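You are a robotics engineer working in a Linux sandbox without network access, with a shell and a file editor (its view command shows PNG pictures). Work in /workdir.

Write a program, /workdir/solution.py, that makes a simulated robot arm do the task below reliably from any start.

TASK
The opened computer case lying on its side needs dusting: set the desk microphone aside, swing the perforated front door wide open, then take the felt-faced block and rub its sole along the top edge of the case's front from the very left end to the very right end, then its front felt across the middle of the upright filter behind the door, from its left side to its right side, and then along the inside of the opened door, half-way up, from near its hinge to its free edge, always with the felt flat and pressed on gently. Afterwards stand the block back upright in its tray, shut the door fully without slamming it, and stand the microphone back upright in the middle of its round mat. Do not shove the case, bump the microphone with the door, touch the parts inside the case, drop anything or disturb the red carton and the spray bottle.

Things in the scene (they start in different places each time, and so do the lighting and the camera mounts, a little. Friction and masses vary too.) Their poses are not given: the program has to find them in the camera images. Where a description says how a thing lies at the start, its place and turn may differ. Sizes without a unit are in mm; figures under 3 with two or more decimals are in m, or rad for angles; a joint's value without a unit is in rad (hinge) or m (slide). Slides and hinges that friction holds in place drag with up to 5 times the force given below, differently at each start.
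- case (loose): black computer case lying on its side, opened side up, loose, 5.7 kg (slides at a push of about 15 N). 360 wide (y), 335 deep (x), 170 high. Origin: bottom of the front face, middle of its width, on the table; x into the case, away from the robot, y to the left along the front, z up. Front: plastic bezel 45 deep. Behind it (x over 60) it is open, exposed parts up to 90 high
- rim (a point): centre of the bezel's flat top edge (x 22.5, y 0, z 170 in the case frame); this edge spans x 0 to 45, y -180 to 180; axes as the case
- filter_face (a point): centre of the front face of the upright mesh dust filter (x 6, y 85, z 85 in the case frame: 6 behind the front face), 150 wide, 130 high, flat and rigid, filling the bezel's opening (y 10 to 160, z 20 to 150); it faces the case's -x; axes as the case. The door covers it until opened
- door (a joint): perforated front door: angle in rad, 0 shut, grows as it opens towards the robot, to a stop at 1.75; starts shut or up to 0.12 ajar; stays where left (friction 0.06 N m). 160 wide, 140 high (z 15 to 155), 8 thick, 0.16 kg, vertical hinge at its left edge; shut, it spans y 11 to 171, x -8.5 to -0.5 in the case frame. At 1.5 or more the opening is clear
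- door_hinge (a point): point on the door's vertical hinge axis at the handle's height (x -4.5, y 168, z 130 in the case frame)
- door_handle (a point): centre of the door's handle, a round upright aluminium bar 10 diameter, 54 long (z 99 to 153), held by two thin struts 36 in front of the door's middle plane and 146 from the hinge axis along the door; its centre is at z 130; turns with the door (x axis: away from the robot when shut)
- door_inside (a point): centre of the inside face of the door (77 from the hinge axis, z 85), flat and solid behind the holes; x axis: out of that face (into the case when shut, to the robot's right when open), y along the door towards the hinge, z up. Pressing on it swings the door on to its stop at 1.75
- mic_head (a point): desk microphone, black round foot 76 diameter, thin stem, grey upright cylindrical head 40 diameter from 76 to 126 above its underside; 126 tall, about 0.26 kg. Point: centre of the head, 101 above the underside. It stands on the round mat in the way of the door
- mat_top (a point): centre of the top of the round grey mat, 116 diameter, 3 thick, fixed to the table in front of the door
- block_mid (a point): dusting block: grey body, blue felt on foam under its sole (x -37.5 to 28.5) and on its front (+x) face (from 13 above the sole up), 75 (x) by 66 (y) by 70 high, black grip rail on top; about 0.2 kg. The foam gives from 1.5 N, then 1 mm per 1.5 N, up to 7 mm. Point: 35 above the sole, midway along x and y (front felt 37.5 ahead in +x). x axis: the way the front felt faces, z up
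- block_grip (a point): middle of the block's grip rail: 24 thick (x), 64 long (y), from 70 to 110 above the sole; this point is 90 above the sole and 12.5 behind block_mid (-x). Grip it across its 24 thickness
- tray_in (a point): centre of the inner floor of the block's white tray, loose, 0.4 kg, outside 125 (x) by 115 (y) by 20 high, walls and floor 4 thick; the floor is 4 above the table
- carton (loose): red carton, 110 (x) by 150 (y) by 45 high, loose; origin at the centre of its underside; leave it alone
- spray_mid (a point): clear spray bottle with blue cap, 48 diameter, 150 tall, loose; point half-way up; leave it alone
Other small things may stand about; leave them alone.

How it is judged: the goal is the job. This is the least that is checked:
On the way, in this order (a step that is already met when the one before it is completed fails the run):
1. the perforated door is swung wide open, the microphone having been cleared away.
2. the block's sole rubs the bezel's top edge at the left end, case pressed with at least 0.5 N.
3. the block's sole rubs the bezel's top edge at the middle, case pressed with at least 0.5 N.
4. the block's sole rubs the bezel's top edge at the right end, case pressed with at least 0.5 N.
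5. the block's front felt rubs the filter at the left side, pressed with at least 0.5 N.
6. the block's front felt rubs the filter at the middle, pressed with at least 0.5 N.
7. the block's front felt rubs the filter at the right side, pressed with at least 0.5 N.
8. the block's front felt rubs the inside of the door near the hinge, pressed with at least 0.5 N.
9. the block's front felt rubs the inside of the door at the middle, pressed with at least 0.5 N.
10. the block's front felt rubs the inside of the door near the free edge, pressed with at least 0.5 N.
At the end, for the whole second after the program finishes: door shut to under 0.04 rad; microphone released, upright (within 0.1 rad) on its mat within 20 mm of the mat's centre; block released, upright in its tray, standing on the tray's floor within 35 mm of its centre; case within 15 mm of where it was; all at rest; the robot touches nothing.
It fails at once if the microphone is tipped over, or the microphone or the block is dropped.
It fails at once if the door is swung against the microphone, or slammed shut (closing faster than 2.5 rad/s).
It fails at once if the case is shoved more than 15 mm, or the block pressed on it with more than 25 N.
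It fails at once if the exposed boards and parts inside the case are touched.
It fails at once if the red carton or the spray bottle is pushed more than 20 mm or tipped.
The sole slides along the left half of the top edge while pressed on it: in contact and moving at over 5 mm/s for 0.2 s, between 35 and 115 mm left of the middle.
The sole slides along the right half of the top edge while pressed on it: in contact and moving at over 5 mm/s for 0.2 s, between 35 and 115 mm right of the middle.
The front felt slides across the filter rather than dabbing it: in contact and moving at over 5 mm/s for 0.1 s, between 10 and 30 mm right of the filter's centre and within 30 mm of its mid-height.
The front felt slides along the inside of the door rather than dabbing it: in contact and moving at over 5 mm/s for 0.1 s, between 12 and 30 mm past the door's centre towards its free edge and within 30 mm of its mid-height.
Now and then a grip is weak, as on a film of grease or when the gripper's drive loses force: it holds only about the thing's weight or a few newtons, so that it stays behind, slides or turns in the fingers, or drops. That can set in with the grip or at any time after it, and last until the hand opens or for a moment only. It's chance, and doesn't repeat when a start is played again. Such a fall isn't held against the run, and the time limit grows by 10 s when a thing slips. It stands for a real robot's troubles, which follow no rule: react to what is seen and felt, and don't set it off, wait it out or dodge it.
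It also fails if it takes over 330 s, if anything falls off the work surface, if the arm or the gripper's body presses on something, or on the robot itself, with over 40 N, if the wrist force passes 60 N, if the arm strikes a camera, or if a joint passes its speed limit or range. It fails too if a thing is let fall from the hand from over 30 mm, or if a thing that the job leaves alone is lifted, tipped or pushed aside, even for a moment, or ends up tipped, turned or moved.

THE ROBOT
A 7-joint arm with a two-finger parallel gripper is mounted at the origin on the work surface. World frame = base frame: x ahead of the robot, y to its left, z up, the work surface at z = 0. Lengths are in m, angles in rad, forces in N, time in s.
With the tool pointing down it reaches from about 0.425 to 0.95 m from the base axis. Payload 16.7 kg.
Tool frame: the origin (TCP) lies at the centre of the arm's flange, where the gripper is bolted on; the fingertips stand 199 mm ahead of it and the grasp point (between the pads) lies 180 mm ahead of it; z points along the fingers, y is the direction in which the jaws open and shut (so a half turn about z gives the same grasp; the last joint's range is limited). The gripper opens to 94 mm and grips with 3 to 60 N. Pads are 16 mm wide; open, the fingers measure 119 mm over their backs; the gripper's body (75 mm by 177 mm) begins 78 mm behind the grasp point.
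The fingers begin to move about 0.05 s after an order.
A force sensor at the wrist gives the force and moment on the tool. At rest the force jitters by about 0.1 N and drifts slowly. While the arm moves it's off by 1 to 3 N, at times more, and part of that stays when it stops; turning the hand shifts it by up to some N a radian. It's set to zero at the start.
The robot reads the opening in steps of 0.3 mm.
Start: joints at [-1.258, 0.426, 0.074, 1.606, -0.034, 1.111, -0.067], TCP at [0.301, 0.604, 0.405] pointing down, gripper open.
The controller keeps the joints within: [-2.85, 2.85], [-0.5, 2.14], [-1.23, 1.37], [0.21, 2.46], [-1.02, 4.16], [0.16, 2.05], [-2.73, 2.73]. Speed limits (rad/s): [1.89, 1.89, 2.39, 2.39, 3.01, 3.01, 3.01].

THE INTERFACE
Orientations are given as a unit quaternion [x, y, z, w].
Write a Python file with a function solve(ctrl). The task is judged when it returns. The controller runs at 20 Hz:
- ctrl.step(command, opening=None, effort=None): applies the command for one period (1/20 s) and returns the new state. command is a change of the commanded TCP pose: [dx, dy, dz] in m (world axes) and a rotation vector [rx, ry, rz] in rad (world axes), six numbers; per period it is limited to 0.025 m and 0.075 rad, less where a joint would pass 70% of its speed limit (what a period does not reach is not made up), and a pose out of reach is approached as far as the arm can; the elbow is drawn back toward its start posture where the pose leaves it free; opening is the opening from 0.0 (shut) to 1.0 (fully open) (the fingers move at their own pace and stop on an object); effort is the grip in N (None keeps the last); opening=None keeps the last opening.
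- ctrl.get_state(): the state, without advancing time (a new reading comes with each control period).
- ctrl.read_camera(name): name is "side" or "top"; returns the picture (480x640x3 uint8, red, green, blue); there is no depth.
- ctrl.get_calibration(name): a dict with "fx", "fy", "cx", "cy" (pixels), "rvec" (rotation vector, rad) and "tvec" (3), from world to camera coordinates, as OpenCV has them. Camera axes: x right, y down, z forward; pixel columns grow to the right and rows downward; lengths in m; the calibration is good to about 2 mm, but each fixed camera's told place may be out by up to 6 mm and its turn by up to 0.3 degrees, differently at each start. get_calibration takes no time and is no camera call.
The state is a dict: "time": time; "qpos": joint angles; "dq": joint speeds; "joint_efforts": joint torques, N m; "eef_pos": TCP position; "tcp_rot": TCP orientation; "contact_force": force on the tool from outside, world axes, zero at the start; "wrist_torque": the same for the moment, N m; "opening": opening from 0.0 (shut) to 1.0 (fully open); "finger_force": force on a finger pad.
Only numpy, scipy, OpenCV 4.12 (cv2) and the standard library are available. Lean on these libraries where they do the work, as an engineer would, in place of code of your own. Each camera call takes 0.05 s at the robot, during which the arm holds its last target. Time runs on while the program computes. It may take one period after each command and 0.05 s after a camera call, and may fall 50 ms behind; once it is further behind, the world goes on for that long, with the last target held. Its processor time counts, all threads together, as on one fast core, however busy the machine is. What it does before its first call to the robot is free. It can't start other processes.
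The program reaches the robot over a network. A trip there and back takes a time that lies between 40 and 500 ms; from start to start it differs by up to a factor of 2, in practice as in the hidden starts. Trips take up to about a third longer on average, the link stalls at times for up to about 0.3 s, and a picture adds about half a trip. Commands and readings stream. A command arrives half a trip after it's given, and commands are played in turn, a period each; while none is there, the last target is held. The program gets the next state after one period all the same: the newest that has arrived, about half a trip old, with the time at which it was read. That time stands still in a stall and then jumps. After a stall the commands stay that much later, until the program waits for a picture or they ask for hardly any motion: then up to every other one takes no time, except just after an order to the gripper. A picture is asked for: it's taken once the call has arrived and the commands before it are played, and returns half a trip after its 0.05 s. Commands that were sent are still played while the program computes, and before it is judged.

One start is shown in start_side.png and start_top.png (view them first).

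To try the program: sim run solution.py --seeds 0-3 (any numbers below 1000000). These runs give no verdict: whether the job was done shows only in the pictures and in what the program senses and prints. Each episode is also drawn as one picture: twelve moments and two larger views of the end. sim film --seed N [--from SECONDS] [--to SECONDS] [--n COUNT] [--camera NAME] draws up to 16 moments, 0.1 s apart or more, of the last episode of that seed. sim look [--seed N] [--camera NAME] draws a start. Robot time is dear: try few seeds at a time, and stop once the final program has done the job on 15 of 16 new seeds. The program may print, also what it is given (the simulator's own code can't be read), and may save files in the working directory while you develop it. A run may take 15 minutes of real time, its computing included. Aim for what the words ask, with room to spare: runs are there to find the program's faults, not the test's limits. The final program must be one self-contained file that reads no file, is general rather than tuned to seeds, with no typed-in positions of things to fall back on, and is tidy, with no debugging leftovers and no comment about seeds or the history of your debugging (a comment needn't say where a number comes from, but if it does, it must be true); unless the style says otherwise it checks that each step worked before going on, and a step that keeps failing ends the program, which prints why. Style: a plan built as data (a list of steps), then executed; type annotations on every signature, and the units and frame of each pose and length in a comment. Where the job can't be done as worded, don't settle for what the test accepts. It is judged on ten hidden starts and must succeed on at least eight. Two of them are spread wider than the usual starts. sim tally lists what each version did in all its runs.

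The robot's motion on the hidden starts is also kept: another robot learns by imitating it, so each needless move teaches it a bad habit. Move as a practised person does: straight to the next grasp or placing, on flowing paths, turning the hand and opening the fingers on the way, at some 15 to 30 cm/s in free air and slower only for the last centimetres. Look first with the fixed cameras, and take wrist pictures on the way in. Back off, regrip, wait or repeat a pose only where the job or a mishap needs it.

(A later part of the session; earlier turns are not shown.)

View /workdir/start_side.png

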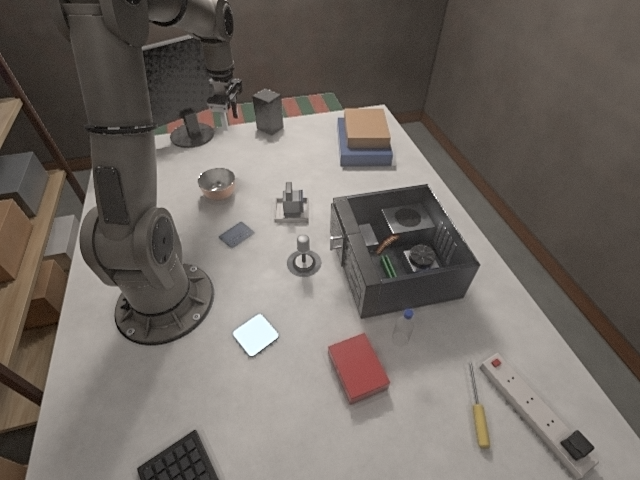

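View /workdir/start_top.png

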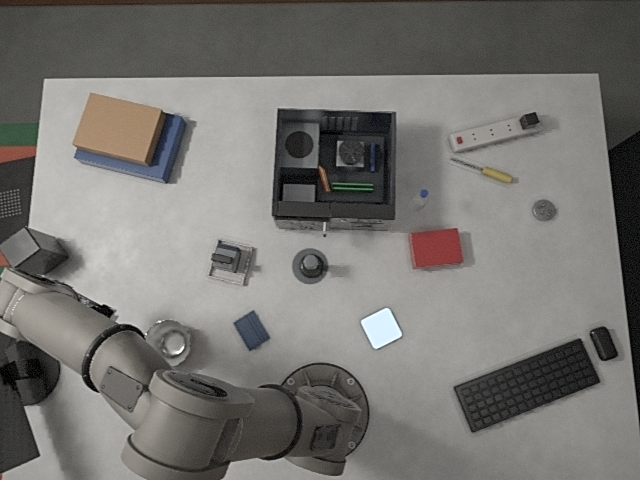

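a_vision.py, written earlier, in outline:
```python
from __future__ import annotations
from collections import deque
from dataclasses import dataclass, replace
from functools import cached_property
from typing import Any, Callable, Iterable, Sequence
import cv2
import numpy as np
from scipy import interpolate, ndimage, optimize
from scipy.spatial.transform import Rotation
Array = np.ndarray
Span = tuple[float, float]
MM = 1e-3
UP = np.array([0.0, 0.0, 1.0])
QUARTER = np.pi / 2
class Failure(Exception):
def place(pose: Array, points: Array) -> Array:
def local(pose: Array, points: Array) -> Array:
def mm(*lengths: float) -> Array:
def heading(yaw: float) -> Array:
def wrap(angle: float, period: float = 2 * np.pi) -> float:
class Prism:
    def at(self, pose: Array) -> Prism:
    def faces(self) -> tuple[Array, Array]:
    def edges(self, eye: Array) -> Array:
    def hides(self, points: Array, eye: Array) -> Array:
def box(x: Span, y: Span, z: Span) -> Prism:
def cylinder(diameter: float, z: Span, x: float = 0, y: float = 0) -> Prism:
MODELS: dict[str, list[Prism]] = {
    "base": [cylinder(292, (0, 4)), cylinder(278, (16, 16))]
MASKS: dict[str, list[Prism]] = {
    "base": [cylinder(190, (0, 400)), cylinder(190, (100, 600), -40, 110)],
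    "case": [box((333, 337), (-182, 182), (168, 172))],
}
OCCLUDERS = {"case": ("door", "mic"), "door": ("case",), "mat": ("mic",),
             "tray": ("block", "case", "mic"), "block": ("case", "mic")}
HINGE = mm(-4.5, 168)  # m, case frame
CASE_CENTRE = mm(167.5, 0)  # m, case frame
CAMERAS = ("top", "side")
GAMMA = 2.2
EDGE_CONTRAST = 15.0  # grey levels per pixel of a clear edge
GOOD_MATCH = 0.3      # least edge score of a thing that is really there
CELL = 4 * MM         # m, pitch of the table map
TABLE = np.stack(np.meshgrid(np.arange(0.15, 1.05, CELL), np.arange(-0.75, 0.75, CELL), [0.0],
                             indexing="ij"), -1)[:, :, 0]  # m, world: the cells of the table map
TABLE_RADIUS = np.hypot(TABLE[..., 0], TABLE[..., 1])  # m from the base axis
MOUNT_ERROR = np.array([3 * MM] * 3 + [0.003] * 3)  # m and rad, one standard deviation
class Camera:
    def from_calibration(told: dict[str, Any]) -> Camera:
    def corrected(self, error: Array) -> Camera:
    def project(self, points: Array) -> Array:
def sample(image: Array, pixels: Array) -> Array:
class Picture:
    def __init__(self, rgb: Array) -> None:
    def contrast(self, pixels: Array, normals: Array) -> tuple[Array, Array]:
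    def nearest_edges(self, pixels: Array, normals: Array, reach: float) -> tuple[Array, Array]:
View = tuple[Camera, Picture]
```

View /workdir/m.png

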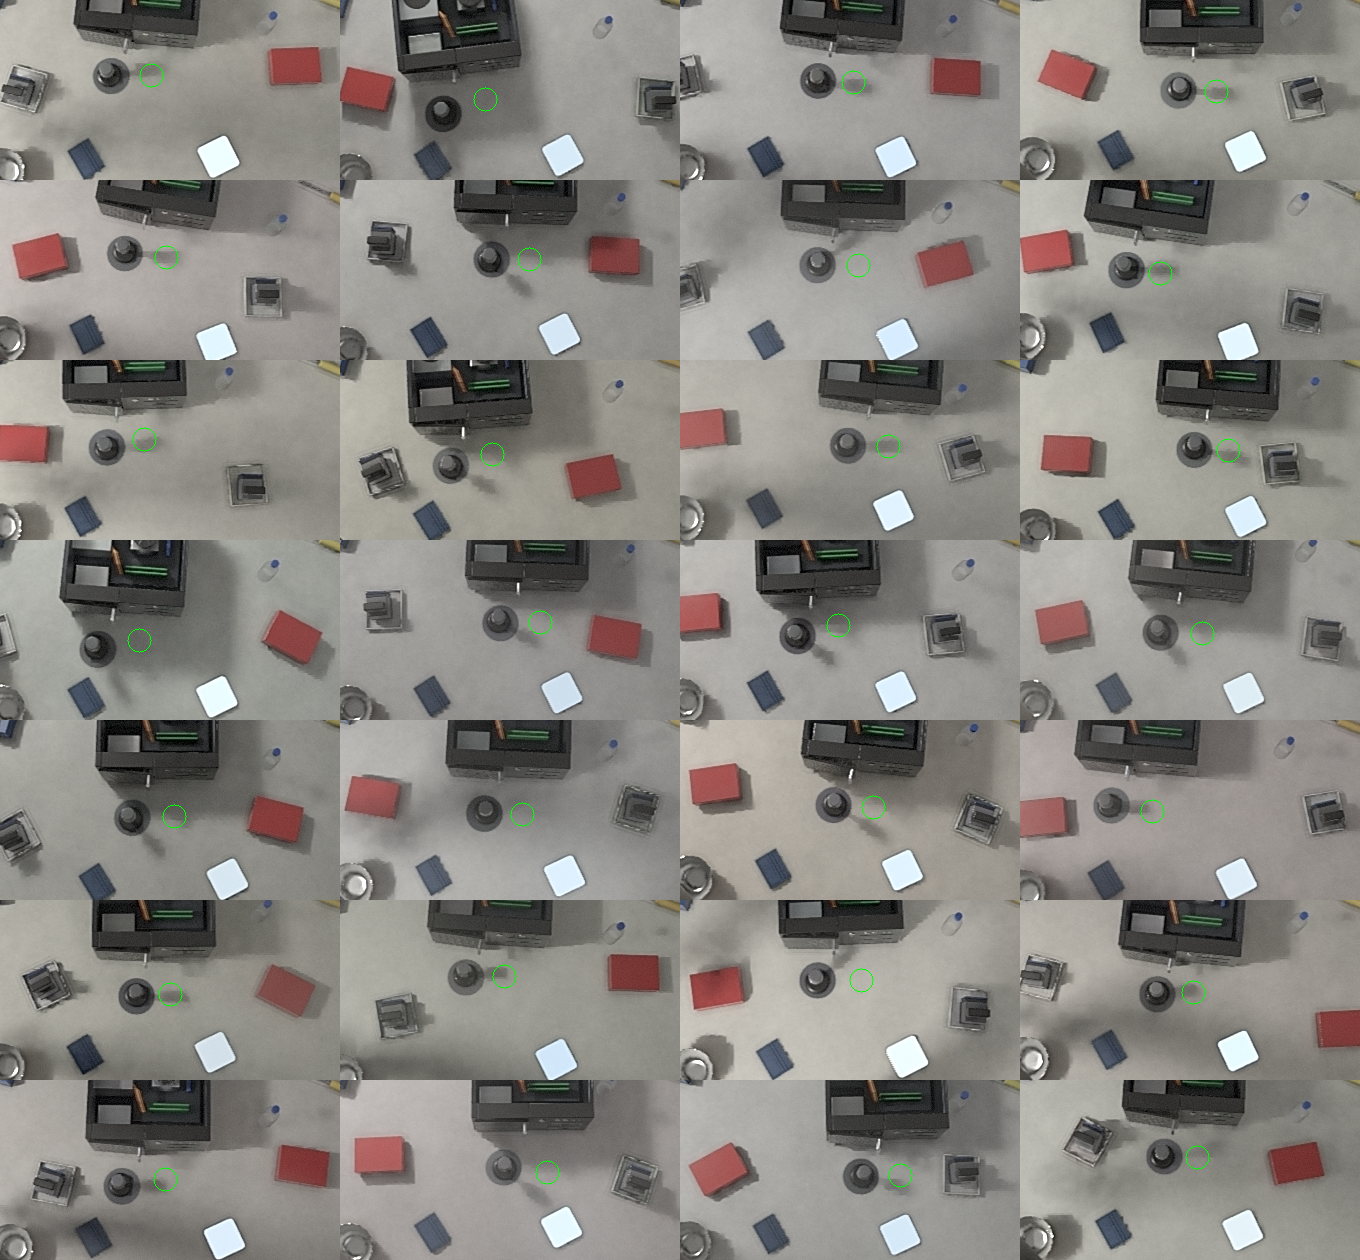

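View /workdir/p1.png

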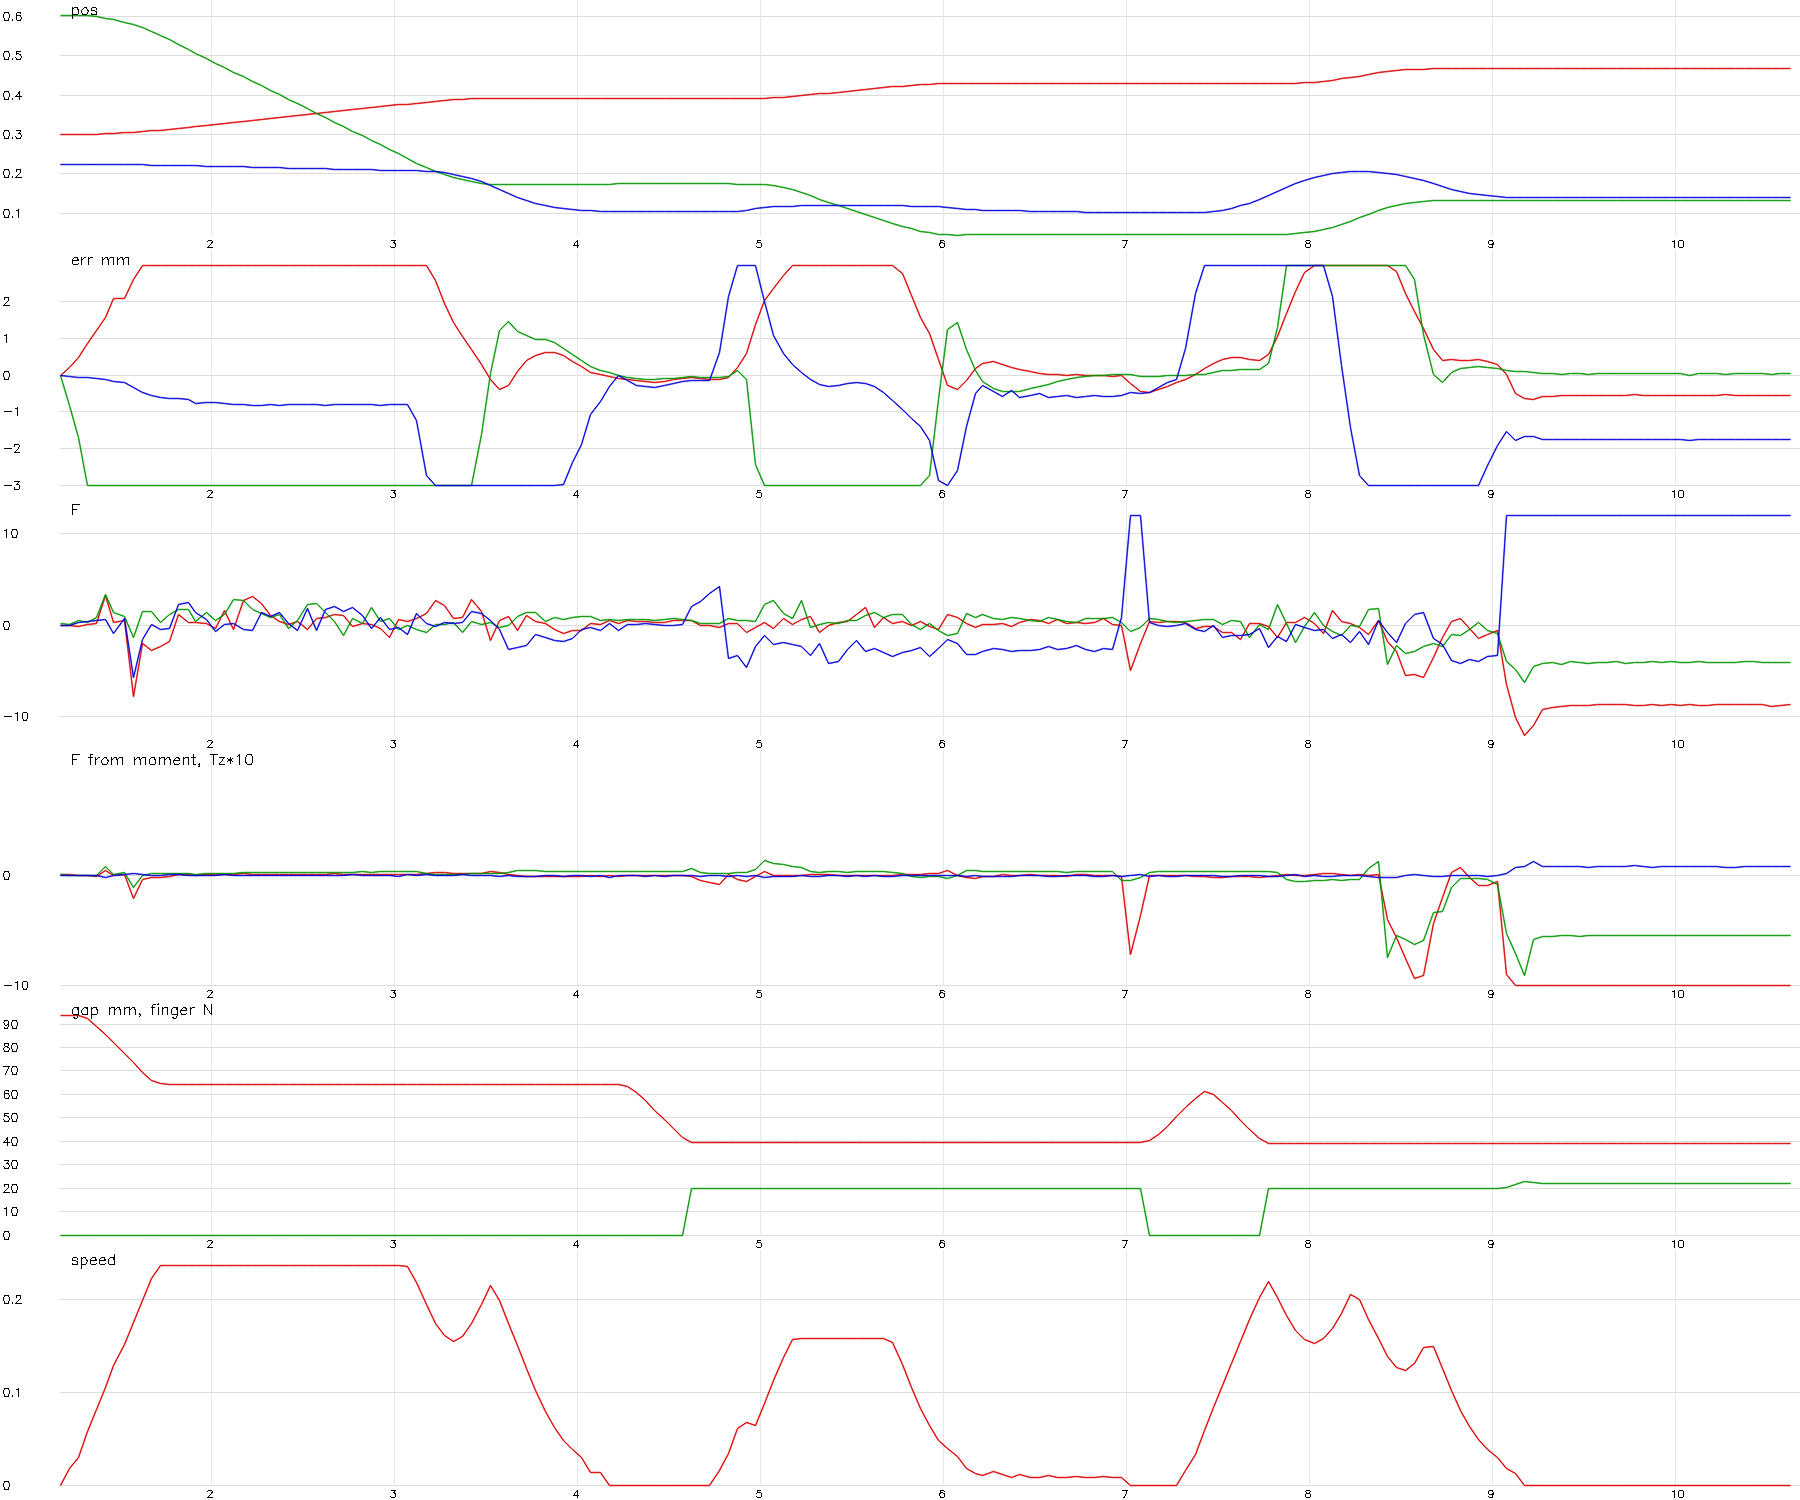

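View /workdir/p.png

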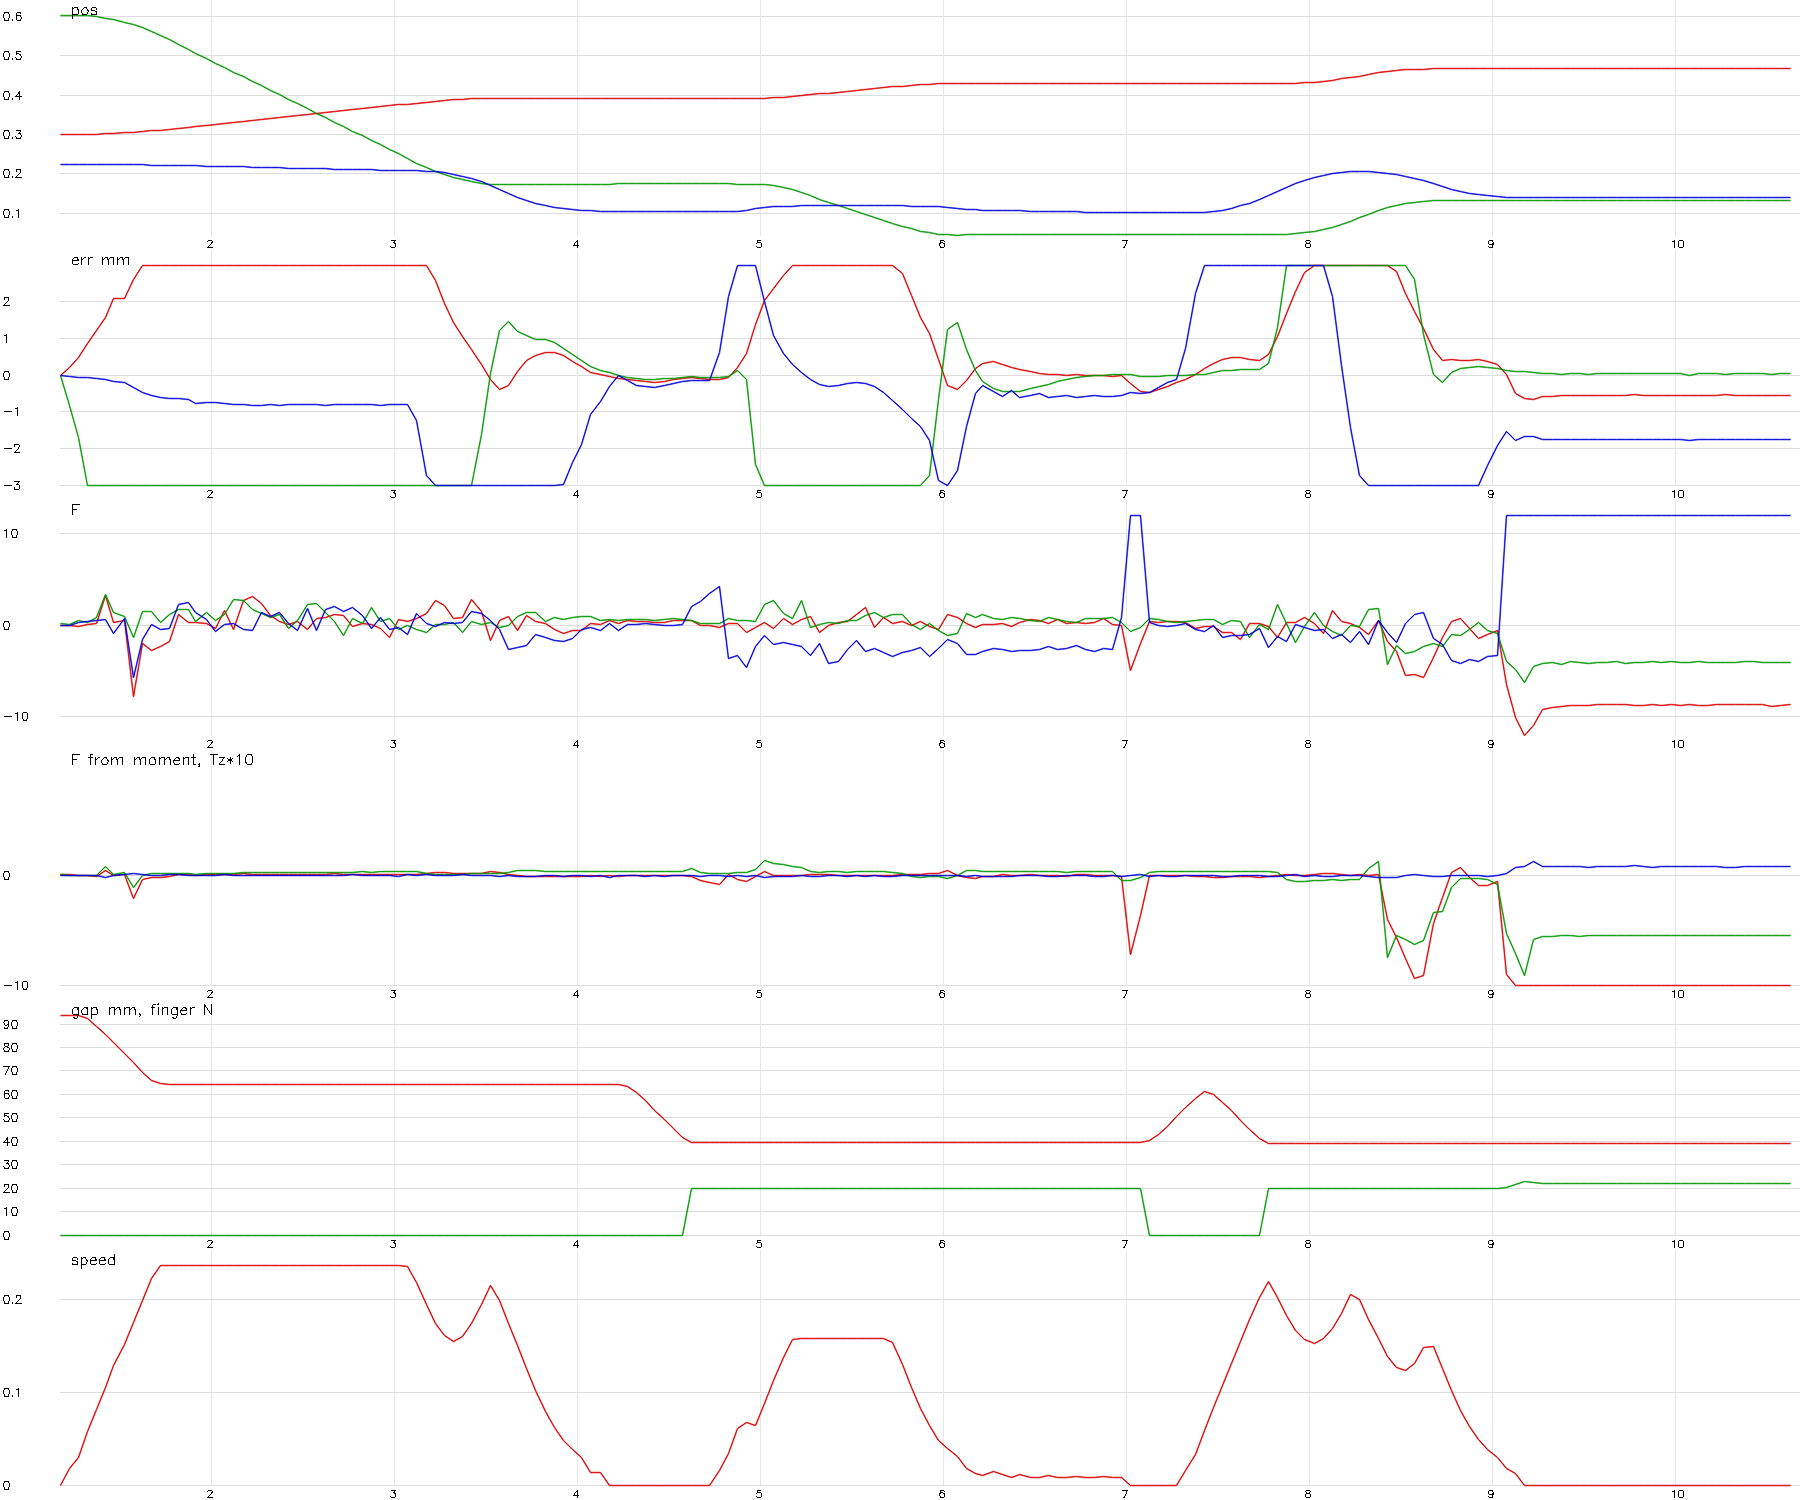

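```bash
cd /workdir; cat > tb.py <<'E'
from a_vision import *
import pickle,time
np.set_printoptions(precision=2,suppress=True,linewidth=200)
for i in (15,17,22,23,25):
    d=pickle.load(open(f'data/s{i}.pkl','rb'))
    pics=[Picture(d[n][0]) for n in CAMERAS]
    sc=Scene([Camera.from_calibration(d[n+'_cal']) for n in CAMERAS]); sc.survey(pics)
    views=sc.views(pics); bl=block_likeness(views[0])
    for g in tray_guesses(views[0],sc['case']):
        ms=[search(views, MODELS["block"], g, 24 * MM, 4 * MM,g[2] + side * QUARTER + np.linspace(-0.24, 0.24, 5), spacing=4) for side in range(4)]
        print(i,g,np.array([m[0] for m in ms]),np.array([felt_score(views,m[1]) for m in ms]),bl[int((g[0]-.15)/CELL+.5),int((g[1]+.75)/CELL+.5)])
E
python3 tb.py
```

```text
15 [ 0.42 -0.44  1.44] [0.28 0.31 0.28 0.44] [ 0.    0.02 -0.01  0.13] 0.280227
15 [0.43 0.07 1.18] [0.29 0.28 0.25 0.25] [-0.    0.01 -0.01 -0.  ] 0.2767399
15 [0.79 0.53 1.18] [0.39 0.31 0.41 0.32] [-0.2   0.18  0.19 -0.2 ] 0.284324
15 [ 0.15 -0.75  0.52] [0.12 0.14 0.11 0.17] [-0.01  0.    0.    0.  ] 0.2697969
17 [ 0.47 -0.42  1.31] [0.24 0.3  0.24 0.41] [-0.04  0.02 -0.01  0.14] 0.265683
17 [0.43 0.06 1.18] [0.27 0.28 0.23 0.27] [-0.    0.01  0.01 -0.01] 0.27142268
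17 [0.23 0.7  1.05] [0.12 0.16 0.14 0.17] [ 0.   -0.01  0.02 -0.  ] 0.22584772
17 [0.22 0.35 0.13] [0.23 0.32 0.25 0.29] [-0.14 -0.07 -0.16 -0.15] 0.28990108
22 [ 0.39 -0.39  1.44] [0.28 0.31 0.26 0.44] [-0.02  0.03 -0.02  0.11] 0.22805291
22 [0.48 0.08 1.18] [0.29 0.28 0.26 0.28] [-0.01  0.02 -0.01 -0.01] 0.23710567
22 [0.26 0.71 0.92] [0.11 0.16 0.13 0.16] [-0.    0.    0.01  0.  ] 0.27396852
22 [0.22 0.63 0.  ] [0.18 0.17 0.15 0.16] [ 0.    0.01  0.01 -0.01] 0.2819541
23 [0.45 0.44 1.44] [0.38 0.5  0.37 0.63] [-0.03  0.05 -0.03  0.1 ] 0.26190835
23 [0.42 0.07 0.79] [0.25 0.25 0.25 0.25] [ 0.   -0.01 -0.   -0.02] 0.252878
23 [0.19 0.47 1.31] [0.33 0.31 0.38 0.28] [-0.01 -0.02  0.04 -0.02] 0.2864874
23 [0.21 0.61 1.18] [0.17 0.15 0.18 0.19] [-0.02  0.   -0.01 -0.04] 0.29091388
25 [ 0.38 -0.42  1.18] [0.35 0.39 0.28 0.49] [-0.   -0.01 -0.03  0.14] 0.25416976
25 [0.15 0.75 1.44] [0.19 0.17 0.2  0.18] [-0.02  0.02  0.04  0.01] 0.27487355
25 [ 0.15 -0.75  0.39] [0.12 0.15 0.12 0.16] [-0.02  0.    0.   -0.  ] 0.25431067
25 [ 0.43 -0.01  0.39] [0.23 0.24 0.24 0.25] [ 0.01 -0.    0.01 -0.  ] 0.25217056
```

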